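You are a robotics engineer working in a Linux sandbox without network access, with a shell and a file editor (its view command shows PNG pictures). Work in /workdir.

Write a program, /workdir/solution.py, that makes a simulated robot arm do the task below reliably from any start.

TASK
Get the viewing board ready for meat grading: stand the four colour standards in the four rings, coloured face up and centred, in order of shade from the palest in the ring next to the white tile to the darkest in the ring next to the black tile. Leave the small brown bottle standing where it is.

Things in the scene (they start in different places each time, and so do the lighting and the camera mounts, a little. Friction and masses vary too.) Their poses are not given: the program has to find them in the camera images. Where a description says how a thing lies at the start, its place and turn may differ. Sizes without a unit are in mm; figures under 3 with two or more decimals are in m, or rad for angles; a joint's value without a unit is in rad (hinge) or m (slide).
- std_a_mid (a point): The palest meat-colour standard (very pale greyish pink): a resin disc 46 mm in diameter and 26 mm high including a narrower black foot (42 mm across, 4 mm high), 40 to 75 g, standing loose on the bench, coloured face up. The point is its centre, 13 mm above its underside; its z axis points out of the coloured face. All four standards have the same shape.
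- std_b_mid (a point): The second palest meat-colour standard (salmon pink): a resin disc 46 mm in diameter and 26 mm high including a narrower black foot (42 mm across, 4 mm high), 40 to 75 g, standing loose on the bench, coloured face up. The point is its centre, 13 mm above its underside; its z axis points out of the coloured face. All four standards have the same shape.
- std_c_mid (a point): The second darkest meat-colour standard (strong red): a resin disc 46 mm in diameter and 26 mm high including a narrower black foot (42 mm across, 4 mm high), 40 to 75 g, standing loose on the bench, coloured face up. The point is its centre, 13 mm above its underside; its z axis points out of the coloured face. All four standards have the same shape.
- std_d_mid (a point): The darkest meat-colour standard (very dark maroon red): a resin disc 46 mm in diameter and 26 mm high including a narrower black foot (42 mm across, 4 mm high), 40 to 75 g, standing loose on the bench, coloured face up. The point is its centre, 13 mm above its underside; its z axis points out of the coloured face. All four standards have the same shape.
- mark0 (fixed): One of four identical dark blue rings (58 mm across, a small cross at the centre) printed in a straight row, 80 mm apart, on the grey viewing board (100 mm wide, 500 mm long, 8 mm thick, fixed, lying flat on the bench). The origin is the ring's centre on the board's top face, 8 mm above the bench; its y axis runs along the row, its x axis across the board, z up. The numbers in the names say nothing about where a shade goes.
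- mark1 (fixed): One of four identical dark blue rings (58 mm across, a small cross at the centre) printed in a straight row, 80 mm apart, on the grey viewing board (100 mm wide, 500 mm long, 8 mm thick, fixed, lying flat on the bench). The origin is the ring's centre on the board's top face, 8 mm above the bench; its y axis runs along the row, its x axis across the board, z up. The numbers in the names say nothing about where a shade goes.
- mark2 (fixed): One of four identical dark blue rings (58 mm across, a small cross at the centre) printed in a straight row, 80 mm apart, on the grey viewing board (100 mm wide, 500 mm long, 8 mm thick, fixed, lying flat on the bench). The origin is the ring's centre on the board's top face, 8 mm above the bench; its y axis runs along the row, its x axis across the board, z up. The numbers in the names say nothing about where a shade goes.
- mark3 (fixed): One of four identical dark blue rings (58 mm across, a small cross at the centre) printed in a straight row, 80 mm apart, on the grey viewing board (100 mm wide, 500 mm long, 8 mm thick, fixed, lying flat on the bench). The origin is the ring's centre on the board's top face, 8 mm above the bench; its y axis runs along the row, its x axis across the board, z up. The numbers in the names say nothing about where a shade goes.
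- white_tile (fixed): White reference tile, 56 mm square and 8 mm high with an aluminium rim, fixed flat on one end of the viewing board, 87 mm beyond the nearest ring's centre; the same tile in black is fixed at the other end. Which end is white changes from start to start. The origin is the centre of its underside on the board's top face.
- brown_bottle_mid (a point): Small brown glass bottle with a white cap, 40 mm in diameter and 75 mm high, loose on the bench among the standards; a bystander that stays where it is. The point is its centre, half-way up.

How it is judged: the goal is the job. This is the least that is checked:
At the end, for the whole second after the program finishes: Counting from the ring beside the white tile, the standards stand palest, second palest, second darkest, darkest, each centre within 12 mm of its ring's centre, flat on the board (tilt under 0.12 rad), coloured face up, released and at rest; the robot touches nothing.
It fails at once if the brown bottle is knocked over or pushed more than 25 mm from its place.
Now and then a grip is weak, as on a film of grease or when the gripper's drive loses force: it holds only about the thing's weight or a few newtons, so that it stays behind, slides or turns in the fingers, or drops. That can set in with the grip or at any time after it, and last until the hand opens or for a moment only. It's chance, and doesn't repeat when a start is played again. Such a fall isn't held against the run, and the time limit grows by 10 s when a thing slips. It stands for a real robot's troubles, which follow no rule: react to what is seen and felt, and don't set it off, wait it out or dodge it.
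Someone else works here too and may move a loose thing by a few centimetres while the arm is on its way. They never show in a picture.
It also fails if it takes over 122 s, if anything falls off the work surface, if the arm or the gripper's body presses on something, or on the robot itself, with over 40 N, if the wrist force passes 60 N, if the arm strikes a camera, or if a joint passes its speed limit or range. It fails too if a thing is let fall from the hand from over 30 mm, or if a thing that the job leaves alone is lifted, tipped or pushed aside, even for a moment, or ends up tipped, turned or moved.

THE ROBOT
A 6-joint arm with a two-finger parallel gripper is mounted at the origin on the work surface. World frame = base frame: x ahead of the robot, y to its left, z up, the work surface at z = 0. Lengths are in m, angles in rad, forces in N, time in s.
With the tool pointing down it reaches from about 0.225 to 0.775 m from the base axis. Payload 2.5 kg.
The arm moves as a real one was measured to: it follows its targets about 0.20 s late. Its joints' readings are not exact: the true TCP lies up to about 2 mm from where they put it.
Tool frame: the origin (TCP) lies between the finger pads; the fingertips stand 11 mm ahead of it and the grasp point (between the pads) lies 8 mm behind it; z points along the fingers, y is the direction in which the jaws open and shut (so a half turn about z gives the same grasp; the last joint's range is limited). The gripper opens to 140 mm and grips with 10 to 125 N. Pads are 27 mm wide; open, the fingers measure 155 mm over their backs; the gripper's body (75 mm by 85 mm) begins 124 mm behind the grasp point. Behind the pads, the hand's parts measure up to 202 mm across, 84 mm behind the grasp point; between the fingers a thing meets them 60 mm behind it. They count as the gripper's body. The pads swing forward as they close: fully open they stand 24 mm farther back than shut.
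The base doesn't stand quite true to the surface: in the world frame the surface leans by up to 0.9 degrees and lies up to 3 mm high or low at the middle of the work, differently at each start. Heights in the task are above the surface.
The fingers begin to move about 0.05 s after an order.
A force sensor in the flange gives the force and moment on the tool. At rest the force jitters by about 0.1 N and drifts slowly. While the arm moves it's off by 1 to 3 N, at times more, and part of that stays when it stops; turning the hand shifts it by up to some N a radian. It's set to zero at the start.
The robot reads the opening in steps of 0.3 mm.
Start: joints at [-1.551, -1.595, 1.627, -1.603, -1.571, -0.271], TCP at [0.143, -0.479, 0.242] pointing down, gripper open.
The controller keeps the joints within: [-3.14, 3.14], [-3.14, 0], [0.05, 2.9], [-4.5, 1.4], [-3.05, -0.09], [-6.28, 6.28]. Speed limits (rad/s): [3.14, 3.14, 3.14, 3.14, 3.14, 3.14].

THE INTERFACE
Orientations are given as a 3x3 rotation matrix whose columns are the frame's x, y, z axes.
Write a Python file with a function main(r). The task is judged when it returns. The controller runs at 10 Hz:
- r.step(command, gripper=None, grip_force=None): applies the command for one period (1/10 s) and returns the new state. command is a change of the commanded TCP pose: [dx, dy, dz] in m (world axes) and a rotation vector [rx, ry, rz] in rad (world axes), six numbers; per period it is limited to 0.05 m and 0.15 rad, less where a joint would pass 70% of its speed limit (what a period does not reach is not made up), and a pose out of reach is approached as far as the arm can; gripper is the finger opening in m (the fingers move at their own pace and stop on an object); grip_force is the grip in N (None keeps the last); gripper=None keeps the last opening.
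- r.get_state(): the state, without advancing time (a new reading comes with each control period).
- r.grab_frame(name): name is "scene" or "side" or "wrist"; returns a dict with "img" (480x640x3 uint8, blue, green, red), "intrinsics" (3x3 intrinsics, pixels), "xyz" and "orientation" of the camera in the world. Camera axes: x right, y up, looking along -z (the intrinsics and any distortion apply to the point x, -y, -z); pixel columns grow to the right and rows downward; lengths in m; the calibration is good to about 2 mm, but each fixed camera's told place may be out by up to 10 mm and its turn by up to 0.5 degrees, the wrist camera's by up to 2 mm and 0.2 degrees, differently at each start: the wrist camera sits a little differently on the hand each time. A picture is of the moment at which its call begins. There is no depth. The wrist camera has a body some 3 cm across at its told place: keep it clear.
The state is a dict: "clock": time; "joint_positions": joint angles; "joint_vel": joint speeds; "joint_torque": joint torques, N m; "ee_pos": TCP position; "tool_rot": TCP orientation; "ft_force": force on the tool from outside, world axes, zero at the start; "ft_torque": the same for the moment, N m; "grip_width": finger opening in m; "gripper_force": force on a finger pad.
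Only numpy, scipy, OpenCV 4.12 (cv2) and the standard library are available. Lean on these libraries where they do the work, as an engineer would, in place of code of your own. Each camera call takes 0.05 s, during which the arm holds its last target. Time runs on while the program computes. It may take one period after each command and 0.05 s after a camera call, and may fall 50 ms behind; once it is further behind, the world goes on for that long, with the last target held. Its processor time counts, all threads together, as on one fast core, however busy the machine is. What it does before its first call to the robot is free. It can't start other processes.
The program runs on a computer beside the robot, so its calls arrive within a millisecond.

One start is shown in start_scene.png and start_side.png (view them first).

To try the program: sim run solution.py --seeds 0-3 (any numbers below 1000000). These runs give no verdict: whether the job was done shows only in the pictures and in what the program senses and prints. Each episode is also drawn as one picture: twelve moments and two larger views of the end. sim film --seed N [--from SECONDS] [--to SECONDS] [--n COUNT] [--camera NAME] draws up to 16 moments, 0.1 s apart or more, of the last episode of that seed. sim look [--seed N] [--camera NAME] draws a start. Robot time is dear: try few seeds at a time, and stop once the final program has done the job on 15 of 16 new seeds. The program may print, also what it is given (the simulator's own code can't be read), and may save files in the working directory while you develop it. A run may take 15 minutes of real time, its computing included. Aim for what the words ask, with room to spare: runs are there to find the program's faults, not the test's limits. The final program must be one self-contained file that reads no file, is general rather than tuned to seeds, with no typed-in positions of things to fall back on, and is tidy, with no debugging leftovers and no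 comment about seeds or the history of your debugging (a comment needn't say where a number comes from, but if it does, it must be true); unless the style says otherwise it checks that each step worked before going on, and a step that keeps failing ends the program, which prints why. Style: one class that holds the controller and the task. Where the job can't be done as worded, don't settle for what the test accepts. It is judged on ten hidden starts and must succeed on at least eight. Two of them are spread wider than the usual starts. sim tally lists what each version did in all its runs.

```bash
cd /workdir; ls -la; sim --help; nproc
```

View /workdir/start_scene.png

View /workdir/start_side.png

```text
total 872
drwxr-xr-x  3 agent agent   4096 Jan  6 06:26 .
drwxr-xr-x 23 root  root    4096 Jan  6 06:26 ..
drwxr-xr-x  2 agent agent   4096 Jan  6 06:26 pics
-rw-r--r--  1 agent agent 443306 Jan  1  1970 start_scene.png
-rw-r--r--  1 agent agent 433129 Jan  1  1970 start_side.png
usage: sim [-h] {run,look,film,tally} ...

positional arguments:
  {run,look,film,tally}

options:
  -h, --help            show this help message and exit
4
```

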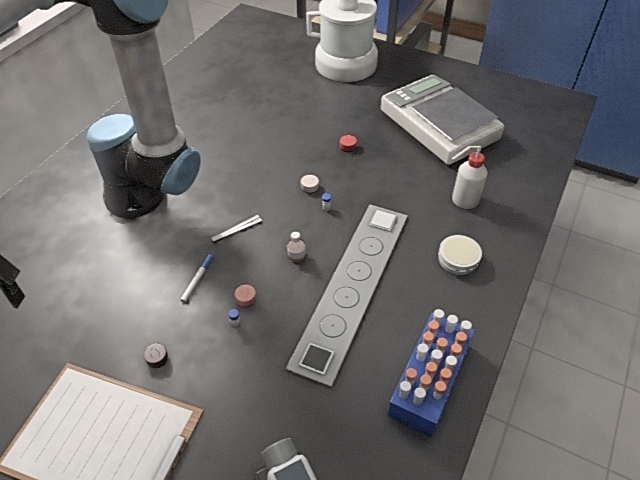

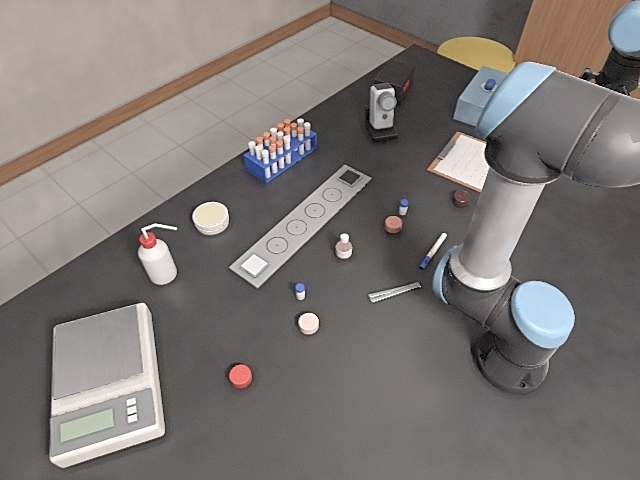

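```bash
cd /workdir; for c in run look film tally; do sim $c --help; done; ls pics; sim look --seed 1; sim look --seed 2 --camera wrist; python3 -c "import cv2,scipy,numpy,sys;print(cv2.__version__,scipy.__version__,numpy.__version__,sys.version)"; pip list 2>/dev/null
```

```text
usage: sim run [-h] [--seeds SEEDS] [--film] program

positional arguments:
  program

options:
  -h, --help     show this help message and exit
  --seeds SEEDS
  --film
usage: sim look [-h] [--seed SEED] [--camera CAMERA]

options:
  -h, --help       show this help message and exit
  --seed SEED
  --camera CAMERA
usage: sim film [-h] [--seed SEED] [--from START] [--to STOP] [--n N]
                [--camera CAMERA]

options:
  -h, --help       show this help message and exit
  --seed SEED
  --from START
  --to STOP
  --n N
  --camera CAMERA
usage: sim tally [-h] [program]

positional arguments:
  program

options:
  -h, --help  show this help message and exit
picture: /workdir/pics/look_1.png
picture: /workdir/pics/look_2.png
4.12.0 1.16.1 2.3.5 3.13.15 (main, Aug  5 2026, 12:25:43) [GCC 15.3.0]
```

View /workdir/pics/look_1.png

View /workdir/pics/look_2.png

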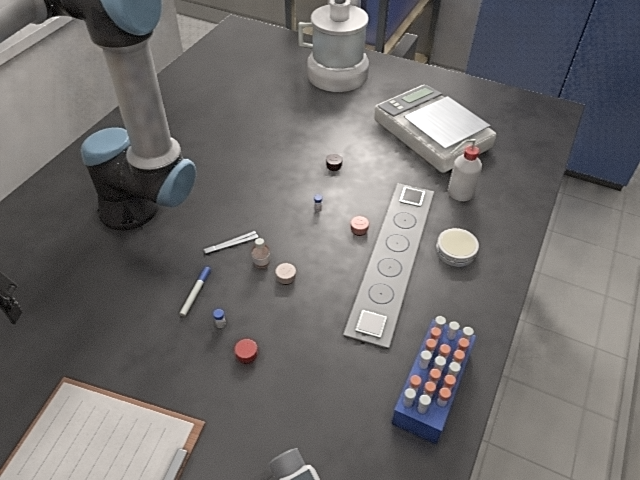

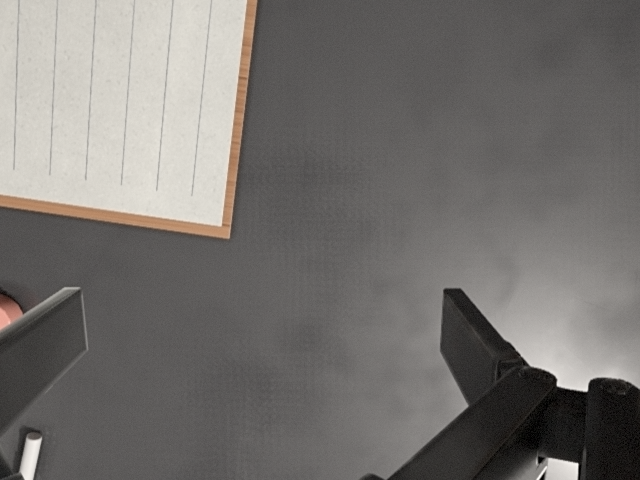

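```bash
cd /workdir; mkdir -p data; cat > probe.py <<'E'
import numpy as np, cv2, pickle, os, time
np.set_printoptions(precision=4,suppress=True)
def main(r):
    s=r.get_state(); print(s)
    for n in ("scene","side","wrist"):
        f=r.grab_frame(n); print(n,{k:v for k,v in f.items() if k!='img'})
    R=np.array(s['tool_rot']); print(R.T@(np.array(f['xyz'])-s['ee_pos']), R.T@f['orientation'])
    print(os.getcwd())
E
sim run probe.py --seeds 0
for s in 2 3 4 5 6 7 8 9 10 11 12 13; do sim look --seed $s >/dev/null; done
python3 -c "
import cv2,numpy as np
I=[cv2.imread(f'pics/look_{s}.png') for s in range(2,14)]
cv2.imwrite('m.png',np.vstack([np.hstack(I[i:i+3]) for i in range(0,12,3)]))"
```

View /workdir/m.png

```text
seed 0: ran (1.45 s)
  peaks (forces smoothed over 0.04 s; joint_speed as a share of its limit): {'wrist_N': 0.03, 'joint_speed': 0.0}
  printed:
    {'clock': 0.0, 'joint_positions': array([-1.5513, -1.5945,  1.6272, -1.6035, -1.5708, -0.2713]), 'joint_vel': array([ 0.0008, -0.001 , -0.0021, -0.0009, -0.002 ,  0.0001]), 'joint_torque': array([ -0.1092, -22.2331, -23.7328,  -2.6846,  -0.0095,   0.0092]), 'ee_pos': array([ 0.1434, -0.479 ,  0.2422]), 'tool_rot': array([[ 0.2867, -0.958 , -0.    ],
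           [-0.958 , -0.2867, -0.    ],
           [ 0.    ,  0.    , -1.    ]]), 'ft_force': array([0., 0., 0.]), 'ft_torque': array([-0.0001, -0.001 ,  0.0006]), 'gripper_force': 0.0, 'grip_width': 0.140128}
    scene {'intrinsics': array([[569.4016,   0.    , 317.1164],
           [  0.    , 569.4016, 243.4859],
           [  0.    ,   0.    ,   1.    ]]), 'xyz': array([ 0.8863, -0.7081,  1.0737]), 'orientation': array([[ 0.8949, -0.3423,  0.2863],
           [ 0.4463,  0.6825, -0.5788],
           [ 0.0027,  0.6458,  0.7635]])}
    side {'intrinsics': array([[468.9385,   0.    , 322.1568],
           [  0.    , 468.9385, 243.6343],
           [  0.    ,   0.    ,   1.    ]]), 'xyz': array([0.0103, 0.6022, 0.9751]), 'orientation': array([[-0.7316,  0.5313, -0.4272],
           [-0.6817, -0.5636,  0.4666],
           [ 0.0072,  0.6326,  0.7745]])}
    wrist {'intrinsics': array([[538.7631,   0.    , 317.4414],
           [  0.    , 538.7631, 244.8409],
           [  0.    ,   0.    ,   1.    ]]), 'xyz': array([ 0.1443, -0.5572,  0.4544]), 'orientation': array([[-0.9587,  0.2768,  0.0651],
           [-0.2844, -0.934 , -0.2164],
           [ 0.0009, -0.226 ,  0.9741]])}
    [ 0.0752  0.0215 -0.2122] [[-0.0025  0.9741  0.226 ]
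     [ 1.      0.0026 -0.0003]
     [-0.0009  0.226  -0.9741]]
    /workdir
1 run
```

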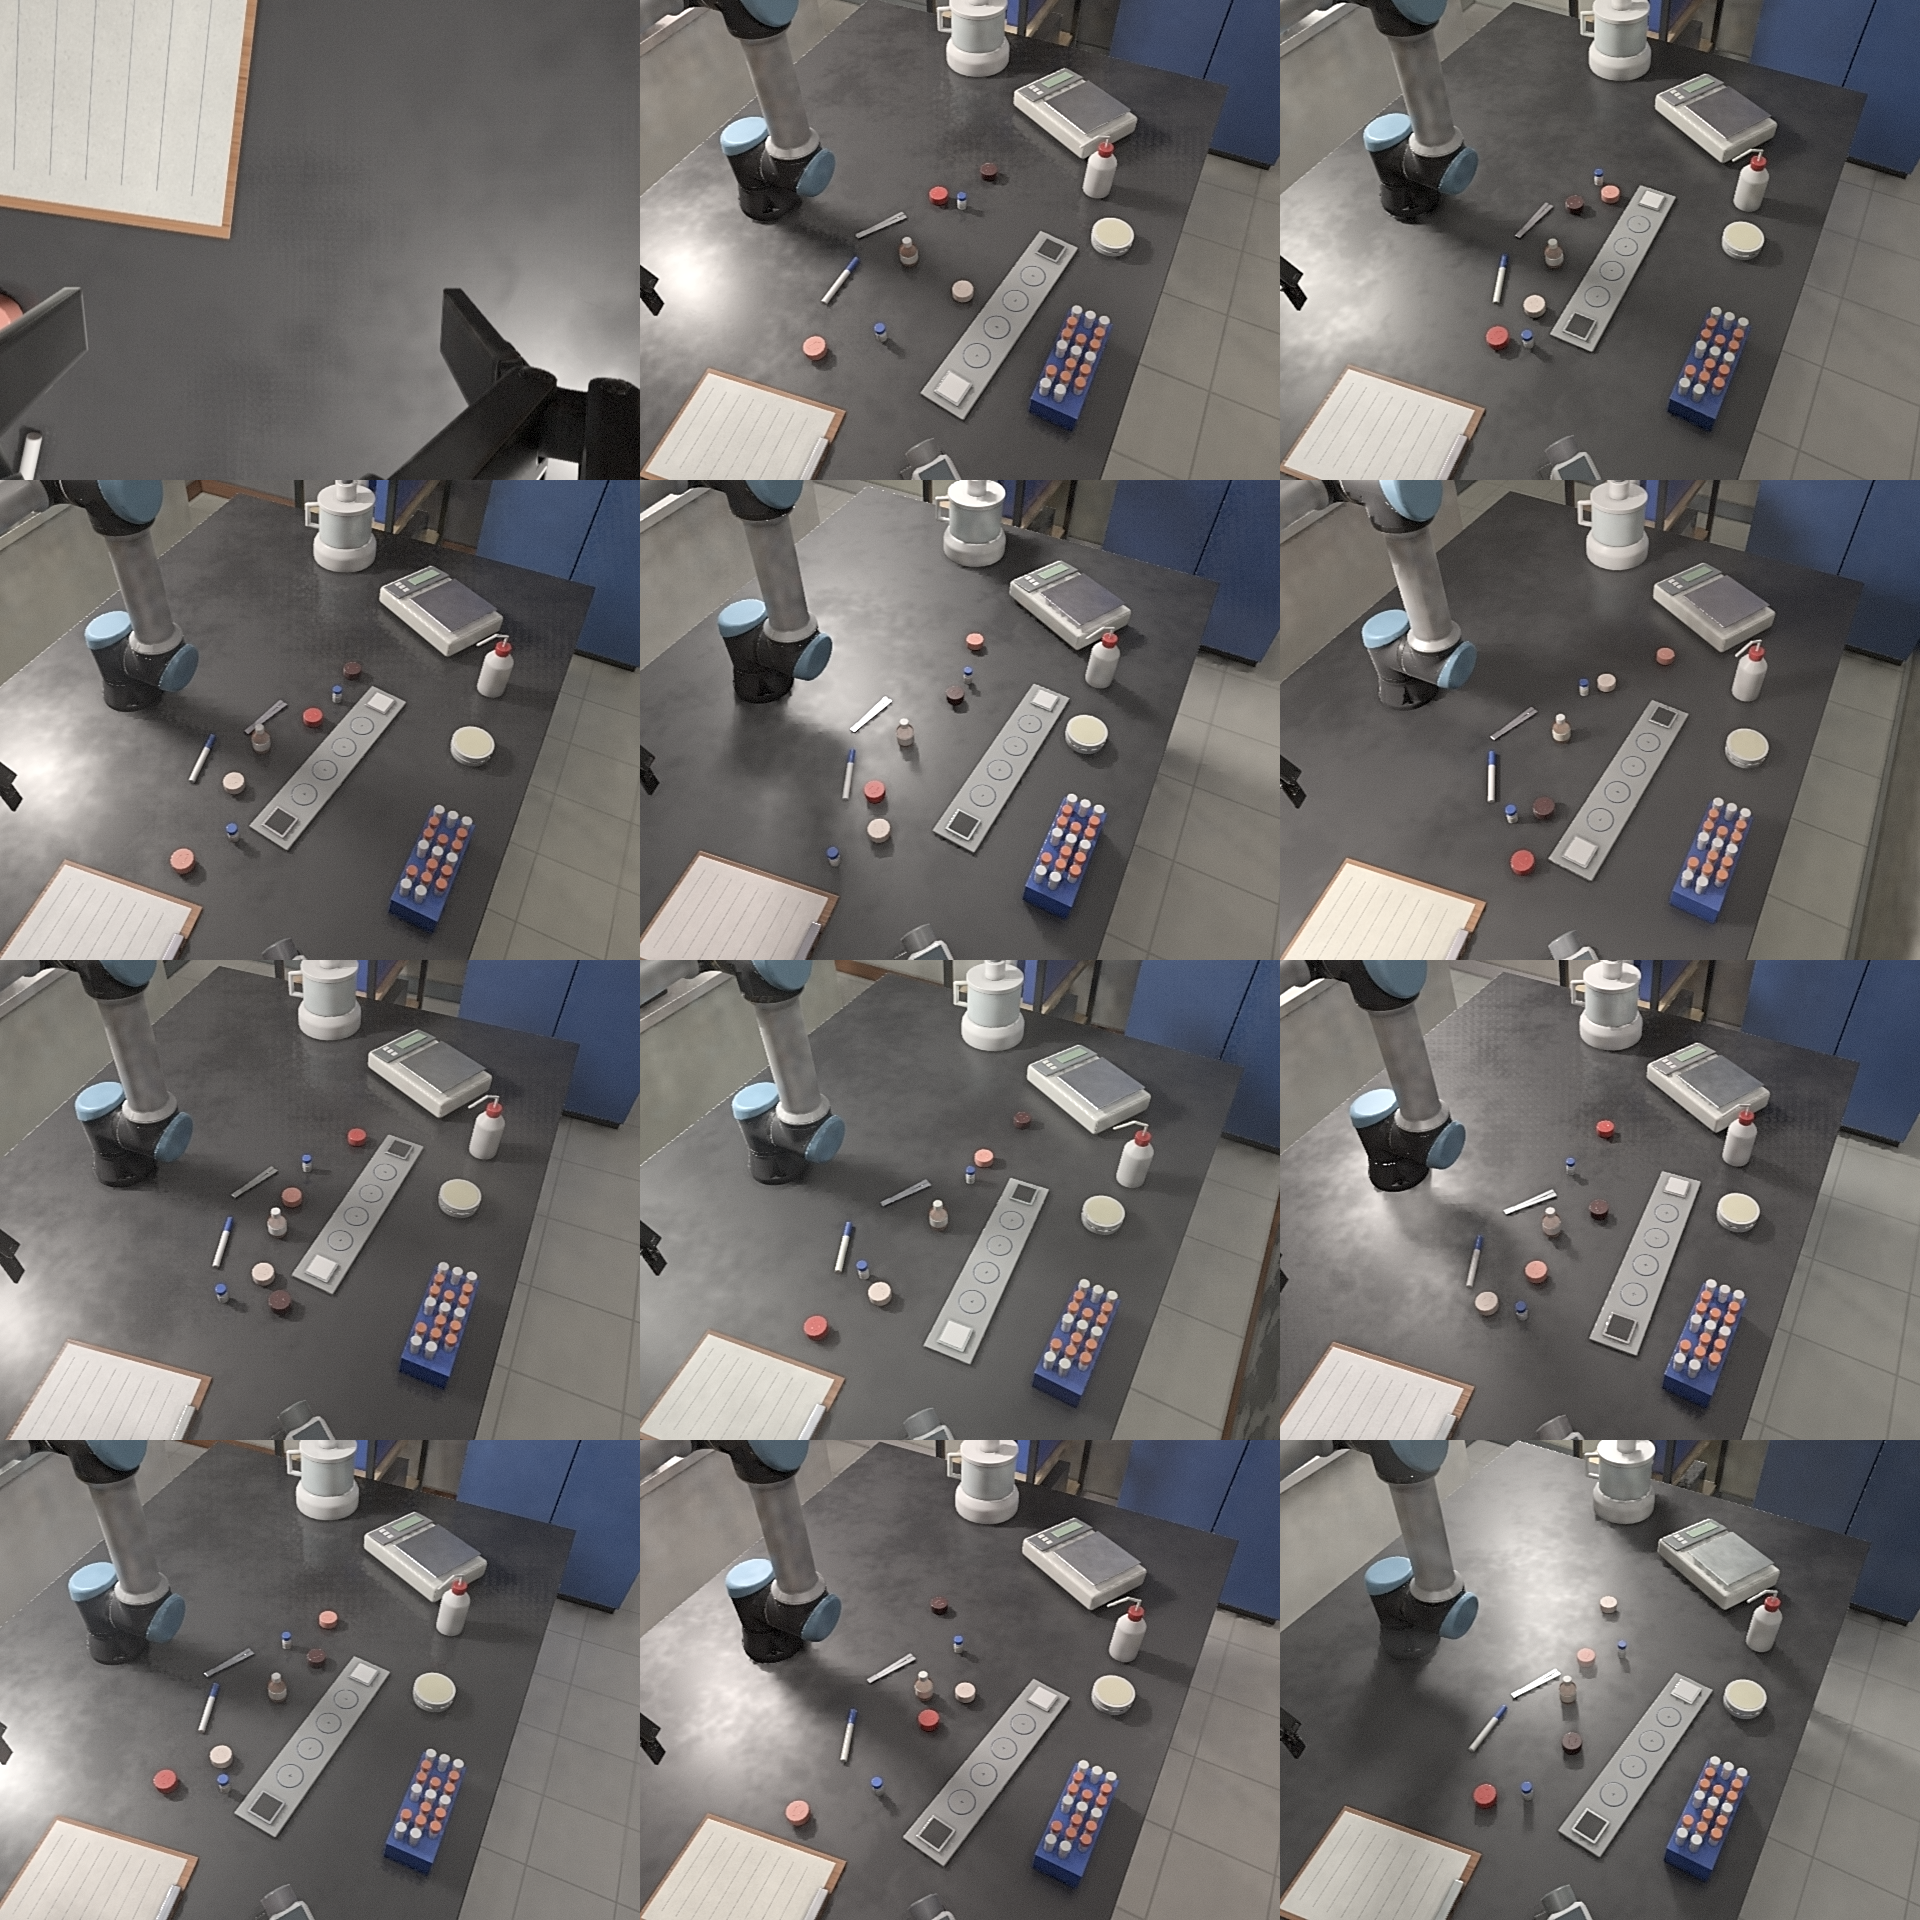

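```bash
cd /workdir; cat > probe.py <<'E'
import numpy as np, cv2, pickle, os, time
from scipy.spatial.transform import Rotation as Rot
np.set_printoptions(precision=4,suppress=True)
def down(y): return np.array([[np.cos(y),np.sin(y),0],[np.sin(y),-np.cos(y),0],[0,0,-1.]])
def main(r):
    s=r.get_state(); out=[]
    cur=[s['ee_pos'].copy(),s['tool_rot'].copy()]
    def move(p,y,T,g=None):
        n=int(T*10); d=np.r_[np.array(p)-cur[0],Rot.from_matrix(down(y)@cur[1].T).as_rotvec()]
        u=np.linspace(0,1,n+1); u=u*u*(3-2*u)
        for k in np.diff(u): s=r.step(d*k,gripper=g)
        e=[]
        for k in range(6):
            s=r.step(np.zeros(6)); e.append(np.linalg.norm(s['ee_pos']-p)*1e3)
        print(np.array(e),s['ee_pos']-p,s['ft_force'],s['grip_width'])
        cur[:]=[np.array(p),down(y)]
    def grab(n):
        f=r.grab_frame(n); f['name']=n; f['state']=r.get_state(); out.append(f)
    grab('scene');grab('side')
    move([.40,-.2,.28],0,1.6,.07);grab('wrist')
    move([.40,.2,.28],0,1.5);grab('wrist')
    move([.55,.0,.25],0,1.2);grab('wrist')
    move([.40,-.2,.13],0,1.5);grab('wrist');grab('scene');grab('side')
    k=len(os.listdir('data'))
    pickle.dump(out,open(f'data/p_{int(abs(out[0]["xyz"][0])*1e6)}.pk','wb'))
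E
sim run probe.py --seeds 2-6; ls data
```

```text
seed 2: ran (9.9 s)
  peaks (forces smoothed over 0.04 s; joint_speed as a share of its limit): {'wrist_N': 1.08, 'joint_speed': 0.31}
  printed:
    [8.8454 3.4909 1.3173 0.4909 0.1817 0.0683] [-0.     -0.0001 -0.    ] [-0.7049  2.3629  0.0377] 0.070064
    [10.5824  4.1906  1.5885  0.5921  0.2159  0.0807] [-0.     -0.0001 -0.    ] [0.0412 2.446  0.5456] 0.070064
    [9.8426 3.8886 1.4651 0.55   0.2073 0.0747] [-0.      0.0001  0.    ] [-0.1726  2.9041 -0.172 ] 0.070064
    [7.1399 2.8167 1.0624 0.3949 0.1425 0.0533] [0. 0. 0.] [-0.2167  2.7885  0.0554] 0.070064
seed 3: ran (9.9 s)
  peaks (forces smoothed over 0.04 s; joint_speed as a share of its limit): {'wrist_N': 1.09, 'joint_speed': 0.31}; upsets: ['std_a was moved 25 mm at 1.6 s']
  printed:
    [8.8454 3.4915 1.3173 0.4902 0.1856 0.0665] [-0.     -0.0001 -0.    ] [-2.6189 -0.3466 -0.9278] 0.070064
    [10.5781  4.1866  1.5881  0.5882  0.2154  0.0768] [ 0.     -0.0001 -0.    ] [-2.8216 -0.4262 -0.1985] 0.070064
    [9.8426 3.8913 1.4626 0.5475 0.2037 0.0744] [-0.      0.0001  0.    ] [-2.555   0.5521 -0.153 ] 0.070064
    [7.1399 2.8167 1.0588 0.3996 0.1426 0.0577] [0. 0. 0.] [-2.3179 -0.0265 -0.6925] 0.070064
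seed 4: ran (9.9 s)
  peaks (forces smoothed over 0.04 s; joint_speed as a share of its limit): {'wrist_N': 1.09, 'joint_speed': 0.31}
  printed:
    [8.8456 3.487  1.3173 0.4903 0.1856 0.067 ] [-0.     -0.0001 -0.    ] [ 5.2415 -1.692  -0.0386] 0.070064
    [10.5825  4.1866  1.5879  0.5921  0.2159  0.0768] [-0.     -0.0001 -0.    ] [ 5.9226 -2.2719  0.118 ] 0.070064
    [9.8426 3.8884 1.4678 0.5472 0.1995 0.0775] [-0.      0.0001  0.    ] [ 5.8268 -1.4958 -0.1233] 0.070064
    [7.1419 2.8165 1.0626 0.396  0.1491 0.0533] [0. 0. 0.] [ 6.2504 -0.8284 -0.0556] 0.070064
seed 5: ran (9.9 s)
  peaks (forces smoothed over 0.04 s; joint_speed as a share of its limit): {'wrist_N': 1.1, 'joint_speed': 0.31}
  printed:
    [8.8456 3.487  1.3173 0.4909 0.1856 0.0715] [-0.     -0.0001 -0.    ] [-2.7635 -4.2629 -0.1906] 0.070064
    [10.5822  4.1915  1.5832  0.5882  0.2154  0.0816] [ 0.     -0.0001 -0.    ] [-2.2855 -4.2617  0.2879] 0.070064
    [9.8426 3.89   1.4651 0.55   0.1995 0.0744] [-0.      0.0001  0.    ] [-2.4504 -3.7555 -0.0159] 0.070064
    [7.1399 2.8167 1.0673 0.3949 0.1493 0.053 ] [0. 0. 0.] [-2.1157 -3.5927  0.3891] 0.070064
seed 6: ran (9.9 s)
  peaks (forces smoothed over 0.04 s; joint_speed as a share of its limit): {'wrist_N': 1.09, 'joint_speed': 0.31}
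  printed:
    [8.8454 3.487  1.3173 0.4908 0.181  0.0665] [-0.     -0.0001 -0.    ] [-7.5235 -1.5188 -0.0981] 0.070064
    [10.582   4.1906  1.5884  0.5921  0.2208  0.0807] [-0.     -0.0001 -0.    ] [-6.7787 -1.9562 -0.1255] 0.070064
    [9.8426 3.886  1.4704 0.55   0.2047 0.0768] [-0.      0.0001 -0.    ] [-7.0498 -0.8709  0.0898] 0.070064
    [7.1419 2.8167 1.0624 0.3996 0.1425 0.053 ] [0. 0. 0.] [-6.8446 -1.3781  0.2939] 0.070064
seed 2 drawn, picture: /workdir/pics/film_6_2.png
seed 3 drawn, picture: /workdir/pics/film_6_3.png
seed 4 drawn, picture: /workdir/pics/film_6_4.png
seed 5 drawn, picture: /workdir/pics/film_6_5.png
seed 6 drawn, picture: /workdir/pics/film_6_6.png
5 run
p_888804.pk
p_894580.pk
p_900070.pk
p_901284.pk
p_911130.pk
```

```bash
cd /workdir; cat > v.py <<'E'
import cv2,numpy as np,pickle,glob
D=[pickle.load(open(p,'rb')) for p in sorted(glob.glob('data/p_*'))]
cv2.imwrite('m.png',np.vstack([np.hstack([f['img'] for f in d[2:6]]) for d in D[:4]]))
def rect(f,z,x0=.1,y0=-.6,res=.002,n=(400,600)):
    P=f['intrinsics']@np.diag([1,-1,-1])@f['orientation'].T
    A=np.array([[res,0,x0],[0,-res,-y0],[0,0,z]])-np.outer(f['xyz'],[0,0,1])
    return cv2.warpPerspective(f['img'],P@A,n,flags=cv2.WARP_INVERSE_MAP|1)
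cv2.imwrite('m2.png',np.vstack([np.hstack([rect(d[k],.008) for d in D]) for k in (0,1)]))
E
python3 v.py
```

View /workdir/m.png

View /workdir/m2.png

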